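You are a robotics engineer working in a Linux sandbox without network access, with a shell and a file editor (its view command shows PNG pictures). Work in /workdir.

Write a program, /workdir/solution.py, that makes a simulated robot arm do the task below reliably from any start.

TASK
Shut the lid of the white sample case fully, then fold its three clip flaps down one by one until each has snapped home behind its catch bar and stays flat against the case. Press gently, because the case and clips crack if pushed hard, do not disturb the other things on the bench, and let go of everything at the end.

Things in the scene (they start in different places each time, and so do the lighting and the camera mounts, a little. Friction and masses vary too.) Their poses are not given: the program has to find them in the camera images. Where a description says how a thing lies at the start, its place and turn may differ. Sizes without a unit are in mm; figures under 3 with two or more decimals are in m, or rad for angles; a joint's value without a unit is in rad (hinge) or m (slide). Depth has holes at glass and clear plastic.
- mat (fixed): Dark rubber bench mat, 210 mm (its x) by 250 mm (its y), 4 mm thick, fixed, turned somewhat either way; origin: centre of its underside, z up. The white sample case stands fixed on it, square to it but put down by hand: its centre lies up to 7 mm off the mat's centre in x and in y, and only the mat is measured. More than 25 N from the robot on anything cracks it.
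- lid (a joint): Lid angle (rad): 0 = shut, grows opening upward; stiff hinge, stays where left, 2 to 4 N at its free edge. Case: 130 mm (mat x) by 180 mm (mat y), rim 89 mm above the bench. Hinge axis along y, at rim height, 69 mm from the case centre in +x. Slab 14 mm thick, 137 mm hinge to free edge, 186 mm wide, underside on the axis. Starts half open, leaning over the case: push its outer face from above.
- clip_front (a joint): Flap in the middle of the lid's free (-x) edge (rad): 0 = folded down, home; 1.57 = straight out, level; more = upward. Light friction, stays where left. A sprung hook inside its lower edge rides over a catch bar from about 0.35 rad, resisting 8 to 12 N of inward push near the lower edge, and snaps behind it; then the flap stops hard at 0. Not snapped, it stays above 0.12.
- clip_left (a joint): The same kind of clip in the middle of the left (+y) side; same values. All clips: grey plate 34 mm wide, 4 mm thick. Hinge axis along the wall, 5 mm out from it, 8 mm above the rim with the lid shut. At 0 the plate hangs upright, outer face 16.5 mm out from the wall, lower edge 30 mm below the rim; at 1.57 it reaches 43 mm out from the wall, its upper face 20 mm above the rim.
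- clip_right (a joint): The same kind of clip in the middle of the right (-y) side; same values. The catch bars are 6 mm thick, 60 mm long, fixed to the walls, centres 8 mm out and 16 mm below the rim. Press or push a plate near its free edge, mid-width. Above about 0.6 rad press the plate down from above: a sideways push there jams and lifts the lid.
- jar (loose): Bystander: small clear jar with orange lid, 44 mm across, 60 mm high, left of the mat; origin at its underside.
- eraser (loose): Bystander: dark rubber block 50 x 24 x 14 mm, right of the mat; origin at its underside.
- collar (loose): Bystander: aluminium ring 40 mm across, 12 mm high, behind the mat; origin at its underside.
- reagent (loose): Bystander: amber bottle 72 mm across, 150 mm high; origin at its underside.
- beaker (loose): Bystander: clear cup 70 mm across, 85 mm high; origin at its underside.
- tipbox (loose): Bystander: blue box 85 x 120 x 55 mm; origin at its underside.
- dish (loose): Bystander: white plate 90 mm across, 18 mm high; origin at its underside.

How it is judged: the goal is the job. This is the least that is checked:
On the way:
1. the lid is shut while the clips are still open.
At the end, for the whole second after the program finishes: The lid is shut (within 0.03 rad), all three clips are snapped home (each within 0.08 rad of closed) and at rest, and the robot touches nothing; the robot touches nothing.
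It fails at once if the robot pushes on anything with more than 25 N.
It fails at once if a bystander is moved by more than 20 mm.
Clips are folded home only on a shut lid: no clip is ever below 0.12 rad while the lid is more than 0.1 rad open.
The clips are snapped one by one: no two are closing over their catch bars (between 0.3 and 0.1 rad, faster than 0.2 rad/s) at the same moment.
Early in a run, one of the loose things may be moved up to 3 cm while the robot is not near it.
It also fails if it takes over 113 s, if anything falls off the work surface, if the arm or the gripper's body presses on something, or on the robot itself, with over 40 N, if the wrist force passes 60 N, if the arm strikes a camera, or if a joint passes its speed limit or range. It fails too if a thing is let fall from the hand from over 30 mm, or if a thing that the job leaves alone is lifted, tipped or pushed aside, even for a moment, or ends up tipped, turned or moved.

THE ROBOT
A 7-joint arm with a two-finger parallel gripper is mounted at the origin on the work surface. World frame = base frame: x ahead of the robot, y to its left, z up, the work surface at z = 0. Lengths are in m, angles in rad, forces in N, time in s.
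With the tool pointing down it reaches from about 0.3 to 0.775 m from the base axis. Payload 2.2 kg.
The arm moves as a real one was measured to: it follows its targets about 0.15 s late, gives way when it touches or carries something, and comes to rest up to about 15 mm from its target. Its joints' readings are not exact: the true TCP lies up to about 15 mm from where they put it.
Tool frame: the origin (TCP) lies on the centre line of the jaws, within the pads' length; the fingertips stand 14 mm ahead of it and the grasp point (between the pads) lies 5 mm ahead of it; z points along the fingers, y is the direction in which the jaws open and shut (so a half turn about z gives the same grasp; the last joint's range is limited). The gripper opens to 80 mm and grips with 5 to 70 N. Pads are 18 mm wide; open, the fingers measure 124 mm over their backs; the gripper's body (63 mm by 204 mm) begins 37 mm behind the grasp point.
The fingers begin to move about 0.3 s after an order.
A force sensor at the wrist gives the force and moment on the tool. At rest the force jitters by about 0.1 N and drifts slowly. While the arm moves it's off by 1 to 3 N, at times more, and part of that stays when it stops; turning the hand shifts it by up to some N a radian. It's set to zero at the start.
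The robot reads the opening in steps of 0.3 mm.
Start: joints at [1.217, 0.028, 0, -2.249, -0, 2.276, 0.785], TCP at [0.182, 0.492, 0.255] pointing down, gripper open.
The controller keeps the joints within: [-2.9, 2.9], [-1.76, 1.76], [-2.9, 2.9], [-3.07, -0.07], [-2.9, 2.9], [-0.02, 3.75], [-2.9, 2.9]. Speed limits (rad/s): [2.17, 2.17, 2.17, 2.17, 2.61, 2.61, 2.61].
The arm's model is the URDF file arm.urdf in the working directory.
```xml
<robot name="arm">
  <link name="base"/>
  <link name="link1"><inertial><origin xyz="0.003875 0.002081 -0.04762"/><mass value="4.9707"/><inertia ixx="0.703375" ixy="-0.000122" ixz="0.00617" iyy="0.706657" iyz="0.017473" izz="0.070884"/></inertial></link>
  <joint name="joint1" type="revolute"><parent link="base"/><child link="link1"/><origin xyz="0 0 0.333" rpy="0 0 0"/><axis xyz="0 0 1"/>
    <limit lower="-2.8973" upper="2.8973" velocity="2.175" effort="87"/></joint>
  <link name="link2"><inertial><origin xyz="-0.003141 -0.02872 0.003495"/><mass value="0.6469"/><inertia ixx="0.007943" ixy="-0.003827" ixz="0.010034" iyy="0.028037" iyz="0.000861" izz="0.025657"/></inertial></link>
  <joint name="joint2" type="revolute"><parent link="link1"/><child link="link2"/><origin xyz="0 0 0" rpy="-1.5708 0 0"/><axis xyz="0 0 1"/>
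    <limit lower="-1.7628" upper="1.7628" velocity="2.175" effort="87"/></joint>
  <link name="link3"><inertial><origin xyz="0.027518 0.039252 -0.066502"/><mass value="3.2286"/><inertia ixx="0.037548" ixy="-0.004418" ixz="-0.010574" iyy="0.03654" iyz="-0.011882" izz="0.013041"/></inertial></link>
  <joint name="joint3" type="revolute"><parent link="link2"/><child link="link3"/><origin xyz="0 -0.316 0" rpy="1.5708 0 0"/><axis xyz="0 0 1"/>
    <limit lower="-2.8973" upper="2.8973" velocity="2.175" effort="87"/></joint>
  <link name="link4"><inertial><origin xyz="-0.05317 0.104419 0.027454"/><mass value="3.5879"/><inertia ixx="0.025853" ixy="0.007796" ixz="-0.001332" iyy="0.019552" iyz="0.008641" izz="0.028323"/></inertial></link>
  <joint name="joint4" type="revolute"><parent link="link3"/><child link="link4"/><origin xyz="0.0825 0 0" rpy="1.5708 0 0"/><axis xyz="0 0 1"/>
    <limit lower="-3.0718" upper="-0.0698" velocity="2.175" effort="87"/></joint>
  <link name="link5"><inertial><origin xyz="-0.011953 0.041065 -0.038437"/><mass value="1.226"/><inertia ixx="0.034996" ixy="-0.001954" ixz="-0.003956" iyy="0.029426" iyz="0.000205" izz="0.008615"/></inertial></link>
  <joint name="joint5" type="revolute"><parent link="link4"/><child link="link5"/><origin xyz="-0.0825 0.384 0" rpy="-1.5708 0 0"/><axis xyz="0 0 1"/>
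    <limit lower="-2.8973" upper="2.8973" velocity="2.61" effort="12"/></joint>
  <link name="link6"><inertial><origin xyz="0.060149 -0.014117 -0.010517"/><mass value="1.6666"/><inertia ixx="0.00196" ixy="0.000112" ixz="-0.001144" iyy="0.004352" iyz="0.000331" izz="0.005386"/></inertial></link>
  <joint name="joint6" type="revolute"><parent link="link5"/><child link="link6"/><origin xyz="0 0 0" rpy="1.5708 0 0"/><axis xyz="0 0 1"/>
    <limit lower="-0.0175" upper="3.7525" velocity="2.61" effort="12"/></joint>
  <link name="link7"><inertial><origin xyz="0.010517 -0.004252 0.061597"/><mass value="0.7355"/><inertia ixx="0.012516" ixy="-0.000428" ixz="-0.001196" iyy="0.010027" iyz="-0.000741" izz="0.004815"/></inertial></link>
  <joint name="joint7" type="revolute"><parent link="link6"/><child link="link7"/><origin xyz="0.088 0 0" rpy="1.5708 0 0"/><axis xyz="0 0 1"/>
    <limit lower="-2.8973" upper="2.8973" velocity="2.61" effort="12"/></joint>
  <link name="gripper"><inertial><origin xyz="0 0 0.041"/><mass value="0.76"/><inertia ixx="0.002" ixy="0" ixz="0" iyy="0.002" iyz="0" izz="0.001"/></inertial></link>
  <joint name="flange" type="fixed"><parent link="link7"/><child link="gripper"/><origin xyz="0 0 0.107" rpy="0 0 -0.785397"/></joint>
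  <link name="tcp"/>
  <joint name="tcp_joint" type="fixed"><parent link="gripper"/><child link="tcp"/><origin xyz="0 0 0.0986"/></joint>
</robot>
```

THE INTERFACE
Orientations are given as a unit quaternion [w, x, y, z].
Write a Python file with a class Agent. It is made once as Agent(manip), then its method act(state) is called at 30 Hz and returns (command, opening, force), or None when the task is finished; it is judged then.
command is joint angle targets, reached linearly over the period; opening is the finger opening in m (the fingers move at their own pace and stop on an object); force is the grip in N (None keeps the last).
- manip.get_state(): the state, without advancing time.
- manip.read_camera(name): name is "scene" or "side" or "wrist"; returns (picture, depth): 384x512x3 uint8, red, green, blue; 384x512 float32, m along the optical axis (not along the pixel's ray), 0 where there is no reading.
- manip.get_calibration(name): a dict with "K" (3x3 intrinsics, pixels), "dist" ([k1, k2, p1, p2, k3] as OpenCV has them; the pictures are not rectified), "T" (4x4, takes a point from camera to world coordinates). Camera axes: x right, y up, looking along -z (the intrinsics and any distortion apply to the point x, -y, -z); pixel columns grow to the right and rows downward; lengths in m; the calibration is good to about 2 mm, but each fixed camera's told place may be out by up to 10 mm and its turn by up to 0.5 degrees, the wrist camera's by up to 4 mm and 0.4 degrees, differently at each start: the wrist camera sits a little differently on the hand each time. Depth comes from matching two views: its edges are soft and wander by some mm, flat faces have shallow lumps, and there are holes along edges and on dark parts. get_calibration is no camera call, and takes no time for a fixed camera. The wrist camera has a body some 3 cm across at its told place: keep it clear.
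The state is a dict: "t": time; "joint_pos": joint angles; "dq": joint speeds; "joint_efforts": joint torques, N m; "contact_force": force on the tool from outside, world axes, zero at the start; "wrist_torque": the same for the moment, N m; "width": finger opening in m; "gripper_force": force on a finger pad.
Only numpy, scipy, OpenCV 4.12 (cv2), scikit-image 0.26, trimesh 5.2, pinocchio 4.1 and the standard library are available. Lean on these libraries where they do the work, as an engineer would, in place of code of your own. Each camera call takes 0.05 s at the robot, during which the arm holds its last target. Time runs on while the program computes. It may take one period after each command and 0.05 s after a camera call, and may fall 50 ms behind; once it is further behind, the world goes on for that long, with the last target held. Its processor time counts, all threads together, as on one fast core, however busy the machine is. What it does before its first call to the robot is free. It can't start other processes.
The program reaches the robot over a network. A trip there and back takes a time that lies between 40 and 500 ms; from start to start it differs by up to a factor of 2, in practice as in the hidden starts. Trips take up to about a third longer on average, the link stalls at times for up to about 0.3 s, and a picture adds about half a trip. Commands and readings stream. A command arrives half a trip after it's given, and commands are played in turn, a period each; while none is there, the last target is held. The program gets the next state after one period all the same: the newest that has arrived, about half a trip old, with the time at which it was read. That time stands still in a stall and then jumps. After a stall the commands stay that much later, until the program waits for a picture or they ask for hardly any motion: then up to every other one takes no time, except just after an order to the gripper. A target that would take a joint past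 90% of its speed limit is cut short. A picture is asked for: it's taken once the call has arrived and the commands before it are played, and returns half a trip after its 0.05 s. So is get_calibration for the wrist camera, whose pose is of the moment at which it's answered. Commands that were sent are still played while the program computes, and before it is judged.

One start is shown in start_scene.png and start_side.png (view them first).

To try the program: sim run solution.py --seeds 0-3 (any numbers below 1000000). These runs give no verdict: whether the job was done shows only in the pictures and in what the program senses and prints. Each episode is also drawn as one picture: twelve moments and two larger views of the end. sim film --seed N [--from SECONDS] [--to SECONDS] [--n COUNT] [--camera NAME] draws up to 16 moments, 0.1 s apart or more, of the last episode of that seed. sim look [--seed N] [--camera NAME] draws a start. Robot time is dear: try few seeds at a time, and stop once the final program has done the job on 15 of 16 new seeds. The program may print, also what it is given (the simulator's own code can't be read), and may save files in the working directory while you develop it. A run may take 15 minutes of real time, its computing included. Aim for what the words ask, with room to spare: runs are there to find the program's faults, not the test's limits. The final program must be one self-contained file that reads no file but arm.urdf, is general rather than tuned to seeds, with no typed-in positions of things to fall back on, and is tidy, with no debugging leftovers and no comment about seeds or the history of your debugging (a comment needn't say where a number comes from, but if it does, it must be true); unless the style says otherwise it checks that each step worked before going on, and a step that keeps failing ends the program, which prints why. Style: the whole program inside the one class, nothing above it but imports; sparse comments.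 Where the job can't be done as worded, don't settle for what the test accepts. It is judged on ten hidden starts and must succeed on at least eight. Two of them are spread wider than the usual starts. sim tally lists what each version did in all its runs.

View /workdir/start_scene.png

View /workdir/start_side.png

```bash
cd /workdir; ls -la; sim --help; sim run --help; sim film --help; sim look --help; nproc; python --version
```

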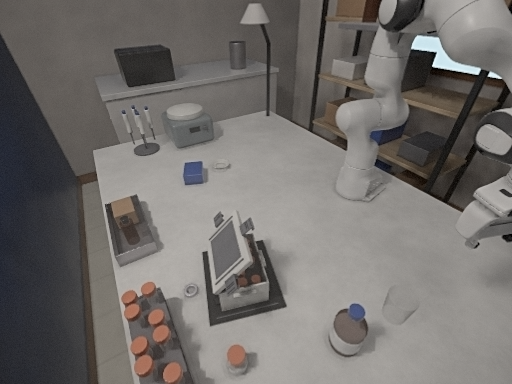

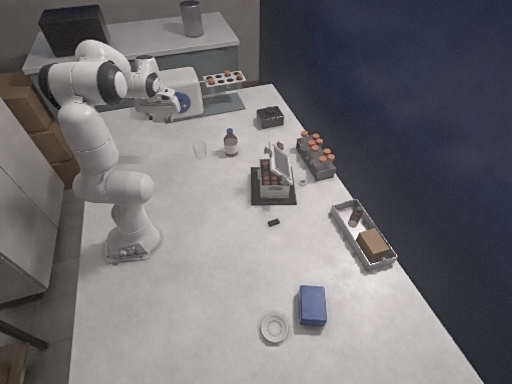

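```text
total 516
drwxr-xr-x  3 agent agent   4096 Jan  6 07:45 .
drwxr-xr-x 23 root  root    4096 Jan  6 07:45 ..
-rw-r--r--  1 agent agent   3571 Jan  1  1970 arm.urdf
drwxr-xr-x  2 agent agent   4096 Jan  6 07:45 pics
-rw-r--r--  1 agent agent 257496 Jan  1  1970 start_scene.png
-rw-r--r--  1 agent agent 251695 Jan  1  1970 start_side.png
usage: sim [-h] {run,look,film,tally} ...

positional arguments:
  {run,look,film,tally}

options:
  -h, --help            show this help message and exit
usage: sim run [-h] [--seeds SEEDS] [--film] program

positional arguments:
  program

options:
  -h, --help     show this help message and exit
  --seeds SEEDS
  --film
usage: sim film [-h] [--seed SEED] [--from START] [--to STOP] [--n N]
                [--camera CAMERA]

options:
  -h, --help       show this help message and exit
  --seed SEED
  --from START
  --to STOP
  --n N
  --camera CAMERA
usage: sim look [-h] [--seed SEED] [--camera CAMERA]

options:
  -h, --help       show this help message and exit
  --seed SEED
  --camera CAMERA
4
Python 3.13.15
```

```bash
cd /workdir; mkdir -p dev; cat > dev/p0.py <<'E'
import numpy as np, pickle, time
class Agent:
    def __init__(s, m):
        s.m=m; s.n=0
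    def act(s, st):
        print(st)
        d={'st':st}
        for c in ['scene','side','wrist']:
            t0=s.m.get_state()['t']
            im,de=s.m.read_camera(c); cal=s.m.get_calibration(c)
            d[c]=(im,de,cal); print(c,cal,t0,s.m.get_state()['t'])
        pickle.dump(d,open('dev/d0_%d.pkl'%int(time.time()*10),'wb'))
        return None
E
sim run dev/p0.py --seeds 0-3; ls dev pics; cat arm.urdf | head -5
```

```text
seed 0: ran (2.47 s)
  peaks (forces smoothed over 0.04 s; joint_speed as a share of its limit): {'wrist_N': 0.05, 'joint_speed': 0.0}
  printed:
    {'t': 0.0, 'joint_pos': array([ 1.21689333e+00,  3.12704656e-02,  1.13103653e-04, -2.24827797e+00,
           -4.68693104e-06,  2.27637941e+00,  7.85412599e-01]), 'dq': array([-0.00304851, -0.00125953, -0.00233964,  0.00017328,  0.0018088 ,
            0.00460153,  0.00037426]), 'joint_efforts': array([-1.72765749e-02, -3.00653825e+01,  4.64931265e-02,  2.12936459e+01,
            4.70581519e-01,  2.39022264e+00, -8.87249057e-02]), 'contact_force': array([0., 0., 0.]), 'wrist_torque': array([-0.00170309, -0.00110162, -0.00256172]), 'gripper_force': 0.0, 'width': 0.08063999999999999}
    scene {'K': array([[254.79260575,   0.        , 254.19685915],
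           [  0.        , 254.79260575, 193.43717274],
           [  0.        ,   0.        ,   1.        ]]), 'dist': array([-0.00538193,  0.        ,  0.        ,  0.        ,  0.        ]), 'T': array([[-0.88569552, -0.28605664,  0.36567067,  0.79418465],
           [ 0.4641405 , -0.56392422,  0.68305422,  0.57424889],
           [ 0.01081836,  0.77470063,  0.63223563,  0.69026405],
           [ 0.        ,  0.        ,  0.        ,  1.        ]])} 0.0 0.2333
    side {'K': array([[290.57392394,   0.        , 251.25413556],
           [  0.        , 290.57392394, 191.66831396],
           [  0.        ,   0.        ,   1.        ]]), 'dist': array([0.0038577, 0.       , 0.       , 0.       , 0.       ]), 'T': array([[ 0.95359175,  0.22740753, -0.19735395,  0.26442337],
           [-0.30109878,  0.7234843 , -0.62121654, -0.74388263],
           [ 0.00151316,  0.65181001,  0.75838079,  1.00325706],
           [ 0.        ,  0.        ,  0.        ,  1.        ]])} 0.2333 0.55
    wrist {'K': array([[276.00072604,   0.        , 262.11645067],
           [  0.        , 276.00072604, 195.00055098],
           [  0.        ,   0.        ,   1.        ]]), 'dist': array([0.02107899, 0.        , 0.        , 0.        , 0.        ]), 'T': array([[ 0.93805387,  0.32547132,  0.11884172,  0.21838433],
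           [-0.34648737,  0.87995995,  0.32498767,  0.55882485],
           [ 0.00119821, -0.3460331 ,  0.93822154,  0.33239404],
           [ 0.        ,  0.        ,  0.        ,  1.        ]])} 0.55 1.075
seed 1: ran (2.63 s)
  peaks (forces smoothed over 0.04 s; joint_speed as a share of its limit): {'wrist_N': 0.05, 'joint_speed': 0.0}
  printed:
    {'t': 0.0, 'joint_pos': array([ 1.21690144e+00,  3.12778911e-02,  1.01804017e-04, -2.24828604e+00,
           -2.39807851e-06,  2.27640085e+00,  7.85396584e-01]), 'dq': array([-0.00260483, -0.00013275,  0.00344898,  0.00279805,  0.00218966,
            0.0022985 ,  0.0012435 ]), 'joint_efforts': array([-1.48207951e-02, -3.00471092e+01,  5.52777843e-02,  2.13153982e+01,
            4.86859173e-01,  2.39724088e+00, -8.90110170e-02]), 'contact_force': array([0., 0., 0.]), 'wrist_torque': array([ 0.00252793, -0.00578379,  0.00171119]), 'gripper_force': 0.0, 'width': 0.08063999999999999}
    scene {'K': array([[254.79260575,   0.        , 254.19685915],
           [  0.        , 254.79260575, 193.43717274],
           [  0.        ,   0.        ,   1.        ]]), 'dist': array([-0.00538193,  0.        ,  0.        ,  0.        ,  0.        ]), 'T': array([[-0.87468138, -0.29860551,  0.38179475,  0.79870854],
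           [ 0.48466308, -0.54832141,  0.68150225,  0.55400351],
           [ 0.00584591,  0.78113916,  0.6243296 ,  0.64805863],
           [ 0.        ,  0.        ,  0.        ,  1.        ]])} 0.0 0.275
    side {'K': array([[290.57392394,   0.        , 251.25413556],
           [  0.        , 290.57392394, 191.66831396],
           [  0.        ,   0.        ,   1.        ]]), 'dist': array([0.0038577, 0.       , 0.       , 0.       , 0.       ]), 'T': array([[ 0.94459334,  0.26306563, -0.19631579,  0.26410165],
           [-0.32766431,  0.72020057, -0.61151225, -0.72996953],
           [-0.01948111,  0.64195608,  0.76649389,  1.01815611],
           [ 0.        ,  0.        ,  0.        ,  1.        ]])} 0.275 0.65
    wrist {'K': array([[276.00072604,   0.        , 262.11645067],
           [  0.        , 276.00072604, 195.00055098],
           [  0.        ,   0.        ,   1.        ]]), 'dist': array([0.02107899, 0.        , 0.        , 0.        , 0.        ]), 'T': array([[ 0.93805381,  0.32547154,  0.11884159,  0.21838797],
           [-0.34648754,  0.87995994,  0.32498752,  0.55882295],
           [ 0.00119835, -0.34603291,  0.93822161,  0.33239261],
           [ 0.        ,  0.        ,  0.        ,  1.        ]])} 0.65 1.225
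seed 2: ran (2.43 s)
  peaks (forces smoothed over 0.04 s; joint_speed as a share of its limit): {'wrist_N': 0.05, 'joint_speed': 0.0}
  printed:
    {'t': 0.0, 'joint_pos': array([ 1.21691234e+00,  3.12781685e-02,  1.07015208e-04, -2.24827873e+00,
           -1.12133881e-05,  2.27640735e+00,  7.85401984e-01]), 'dq': array([ 0.00187691,  0.00107781,  0.00199138, -0.00203865,  0.00181511,
            0.00075038,  0.00030562]), 'joint_efforts': array([-1.76062329e-02, -3.00638821e+01,  2.79668419e-02,  2.12934465e+01,
            4.75587694e-01,  2.39146283e+00, -1.08490405e-01]), 'contact_force': array([0., 0., 0.]), 'wrist_torque': array([ 0.00063665,  0.00332145, -0.00180899]), 'gripper_force': 0.0, 'width': 0.08063999999999999}
    scene {'K': array([[254.79260575,   0.        , 254.19685915],
           [  0.        , 254.79260575, 193.43717274],
           [  0.        ,   0.        ,   1.        ]]), 'dist': array([-0.00538193,  0.        ,  0.        ,  0.        ,  0.        ]), 'T': array([[-0.87939697, -0.30713562,  0.3637701 ,  0.81221119],
           [ 0.47568014, -0.53516143,  0.69809072,  0.58362872],
           [-0.01973279,  0.78693707,  0.61671765,  0.67206743],
           [ 0.        ,  0.        ,  0.        ,  1.        ]])} 0.0 0.2333
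    side {'K': array([[290.57392394,   0.        , 251.25413556],
           [  0.        , 290.57392394, 191.66831396],
           [  0.        ,   0.        ,   1.        ]]), 'dist': array([0.0038577, 0.       , 0.       , 0.       , 0.       ]), 'T': array([[ 0.94565896,  0.24590304, -0.21274593,  0.2614817 ],
           [-0.32496957,  0.7371363 , -0.5924735 , -0.72357409],
           [ 0.01113171,  0.62941383,  0.77699055,  1.04062023],
           [ 0.        ,  0.        ,  0.        ,  1.        ]])} 0.2333 0.55
    wrist {'K': array([[276.00072604,   0.        , 262.11645067],
           [  0.        , 276.00072604, 195.00055098],
           [  0.        ,   0.        ,   1.        ]]), 'dist': array([0.02107899, 0.        , 0.        , 0.        , 0.        ]), 'T': array([[ 0.93805384,  0.32547143,  0.11884167,  0.21839118],
           [-0.34648746,  0.87995995,  0.32498758,  0.55882568],
           [ 0.00119826, -0.34603299,  0.93822158,  0.3323892 ],
           [ 0.        ,  0.        ,  0.        ,  1.        ]])} 0.55 1.0333
seed 3: ran (2.38 s)
  peaks (forces smoothed over 0.04 s; joint_speed as a share of its limit): {'wrist_N': 0.05, 'joint_speed': 0.0}
  printed:
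    {'t': 0.0, 'joint_pos': array([ 1.21690448e+00,  3.12767106e-02,  9.89224941e-05, -2.24827965e+00,
            8.50700707e-06,  2.27639658e+00,  7.85404539e-01]), 'dq': array([ 2.93169710e-04,  1.67662056e-03, -4.25635200e-04, -1.33222826e-03,
            3.45165834e-04, -1.85061673e-03, -9.00413554e-05]), 'joint_efforts': array([ 9.45964086e-04, -3.00560787e+01,  3.75071482e-02,  2.12767584e+01,
            4.75112620e-01,  2.40206913e+00, -8.51972941e-02]), 'contact_force': array([0., 0., 0.]), 'wrist_torque': array([-0.00168245, -0.00233891, -0.0035766 ]), 'gripper_force': 0.0, 'width': 0.08063999999999999}
    scene {'K': array([[254.79260575,   0.        , 254.19685915],
           [  0.        , 254.79260575, 193.43717274],
           [  0.        ,   0.        ,   1.        ]]), 'dist': array([-0.00538193,  0.        ,  0.        ,  0.        ,  0.        ]), 'T': array([[-0.88004152, -0.30106474,  0.36726957,  0.81273655],
           [ 0.47483154, -0.54501822,  0.69100662,  0.56909136],
           [-0.00786912,  0.7825057 ,  0.6225937 ,  0.67363188],
           [ 0.        ,  0.        ,  0.        ,  1.        ]])} 0.0 0.225
    side {'K': array([[290.57392394,   0.        , 251.25413556],
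           [  0.        , 290.57392394, 191.66831396],
           [  0.        ,   0.        ,   1.        ]]), 'dist': array([0.0038577, 0.       , 0.       , 0.       , 0.       ]), 'T': array([[ 0.94731217,  0.23935347, -0.21286044,  0.24388049],
           [-0.32014147,  0.72917307, -0.6048273 , -0.71619381],
           [ 0.01044459,  0.64110572,  0.7673815 ,  1.00583936],
           [ 0.        ,  0.        ,  0.        ,  1.        ]])} 0.225 0.525
    wrist {'K': array([[276.00072604,   0.        , 262.11645067],
           [  0.        , 276.00072604, 195.00055098],
           [  0.        ,   0.        ,   1.        ]]), 'dist': array([0.02107899, 0.        , 0.        , 0.        , 0.        ]), 'T': array([[ 0.93805381,  0.32547146,  0.11884183,  0.21838588],
           [-0.34648754,  0.87995994,  0.32498751,  0.55882443],
           [ 0.00119811, -0.34603298,  0.93822158,  0.33239326],
           [ 0.        ,  0.        ,  0.        ,  1.        ]])} 0.525 1.0
4 run
dev:
d0_17992215996.pkl
d0_17992215997.pkl
p0.py

pics:
<robot name="arm">
  <link name="base"/>
  <link name="link1"><inertial><origin xyz="0.003875 0.002081 -0.04762"/><mass value="4.9707"/><inertia ixx="0.703375" ixy="-0.000122" ixz="0.00617" iyy="0.706657" iyz="0.017473" izz="0.070884"/></inertial></link>
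  <joint name="joint1" type="revolute"><parent link="base"/><child link="link1"/><origin xyz="0 0 0.333" rpy="0 0 0"/><axis xyz="0 0 1"/>
    <limit lower="-2.8973" upper="2.8973" velocity="2.175" effort="87"/></joint>
```

```bash
cd /workdir; cat > dev/v0.py <<'E'
import pickle,glob,cv2,numpy as np
for i,f in enumerate(sorted(glob.glob('dev/d0_*.pkl'))):
    d=pickle.load(open(f,'rb'))
    rows=[]
    for c in ['scene','side','wrist']:
        im,de,cal=d[c]
        dv=cv2.applyColorMap(np.clip(de/(1.6 if c!='wrist' else .6)*255,0,255).astype(np.uint8),cv2.COLORMAP_TURBO); dv[de==0]=0
        rows.append(np.vstack([im[...,::-1],dv]))
    cv2.imwrite(f'dev/v{i}.png',np.hstack(rows))
E
python dev/v0.py; for s in 1 2 3 4 5 6; do sim look --seed $s --camera scene; done; ls pics; python -c "import matplotlib" 
```

View /workdir/dev/v0.png

```text
picture: /workdir/pics/look_1.png
picture: /workdir/pics/look_2.png
picture: /workdir/pics/look_3.png
picture: /workdir/pics/look_4.png
picture: /workdir/pics/look_5.png
picture: /workdir/pics/look_6.png
look_1.png
look_2.png
look_3.png
look_4.png
look_5.png
look_6.png
Traceback (most recent call last):
  File "<string>", line 1, in <module>
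    import matplotlib
ModuleNotFoundError: No module named 'matplotlib'
```

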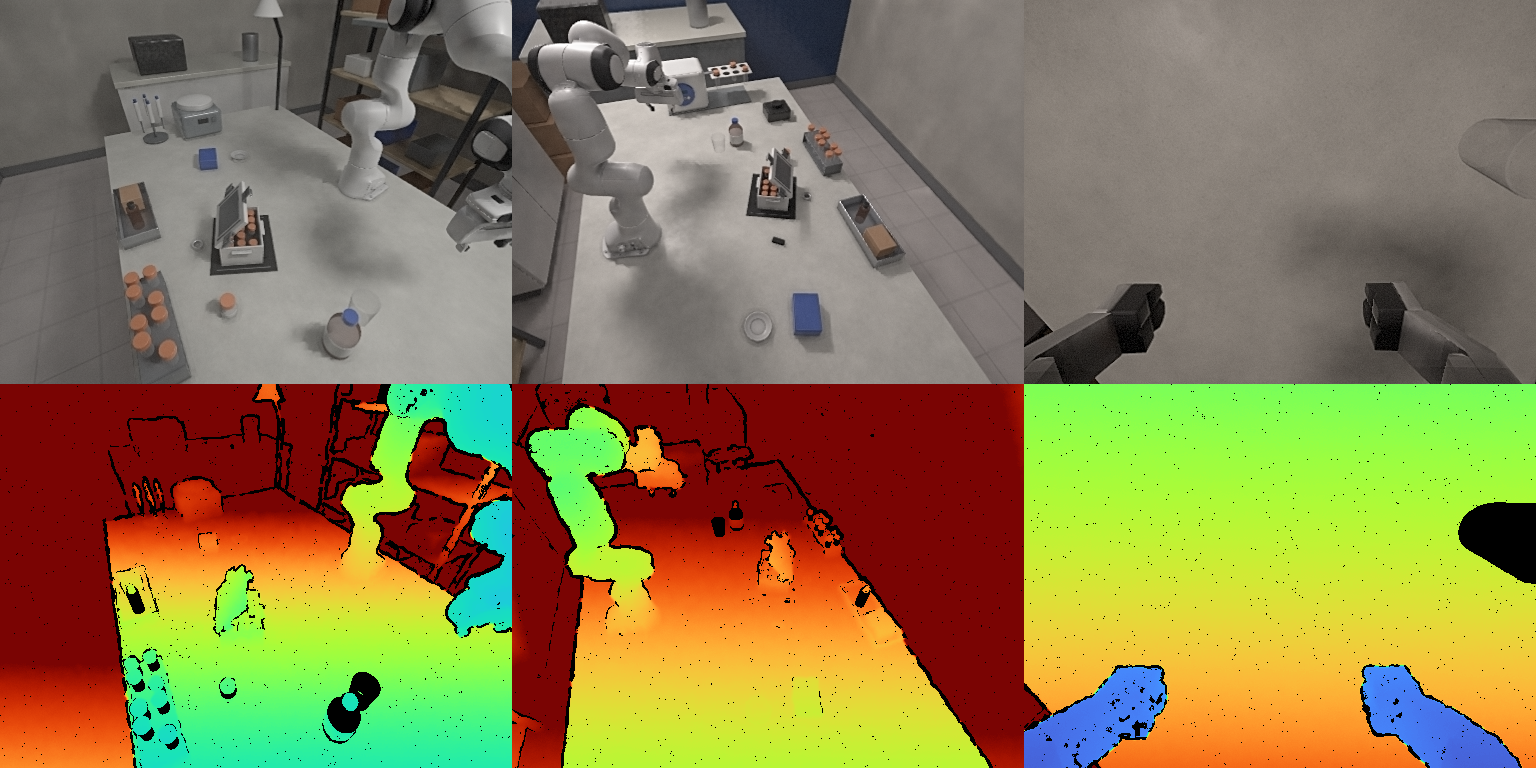

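```bash
cd /workdir; cat > dev/lib.py <<'E'
import numpy as np,cv2
def cloud(de,cal,T=None):
    K=cal['K'];T=cal['T'] if T is None else T
    v,u=np.mgrid[:384,:512]
    n=cv2.undistortPoints(np.stack([u,v],-1).reshape(-1,1,2).astype(np.float64),K,cal['dist']).reshape(384,512,2)
    p=np.stack([n[...,0]*de,-n[...,1]*de,-de],-1)
    return p@T[:3,:3].T+T[:3,3]
def proj(P,cal,T=None):
    T=cal['T'] if T is None else T
    p=(P-T[:3,3])@T[:3,:3]*[1,-1,-1]
    return cv2.projectPoints(p.reshape(-1,1,3),np.zeros(3),np.zeros(3),cal['K'],cal['dist'])[0].reshape(P.shape[:-1]+(2,))
E
cat > dev/v1.py <<'E'
import pickle,glob,cv2,numpy as np
from lib import *
out=[]
for i,f in enumerate(sorted(glob.glob('dev/d0_*.pkl'))):
    d=pickle.load(open(f,'rb'))
    row=[]
    for c in ['scene','side']:
        im,de,cal=d[c]
        X,Y=np.meshgrid(np.arange(.2,.9,.002),np.arange(.5,-.5,-.002))
        uv=proj(np.stack([X,Y,0*X],-1),cal).astype(np.float32)
        row.append(cv2.remap(im[...,::-1].copy(),uv[...,0],uv[...,1],cv2.INTER_LINEAR))
        P=cloud(de,cal)[de>0]
        H=np.zeros(X.shape)-.02
        ix=((P[:,0]-.2)/.002).astype(int);iy=((.5-P[:,1])/.002).astype(int)
        ok=(ix>=0)&(ix<X.shape[1])&(iy>=0)&(iy<X.shape[0])
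        np.maximum.at(H,(iy[ok],ix[ok]),P[ok,2])
        H=cv2.dilate(H,np.ones((2,2)))
        row.append(cv2.applyColorMap(np.clip((H+.02)/.25*255,0,255).astype(np.uint8),cv2.COLORMAP_TURBO))
    out.append(np.hstack(row))
cv2.imwrite('dev/v.png',np.vstack(out))
ims=[cv2.imread(f'pics/look_{i}.png') for i in range(1,7)]
print(ims[0].shape)
cv2.imwrite('dev/v2.png',np.vstack([np.hstack(ims[:3]),np.hstack(ims[3:])]))
E
python dev/v1.py
```

View /workdir/dev/v.png

View /workdir/dev/v2.png

```text
(384, 512, 3)
```

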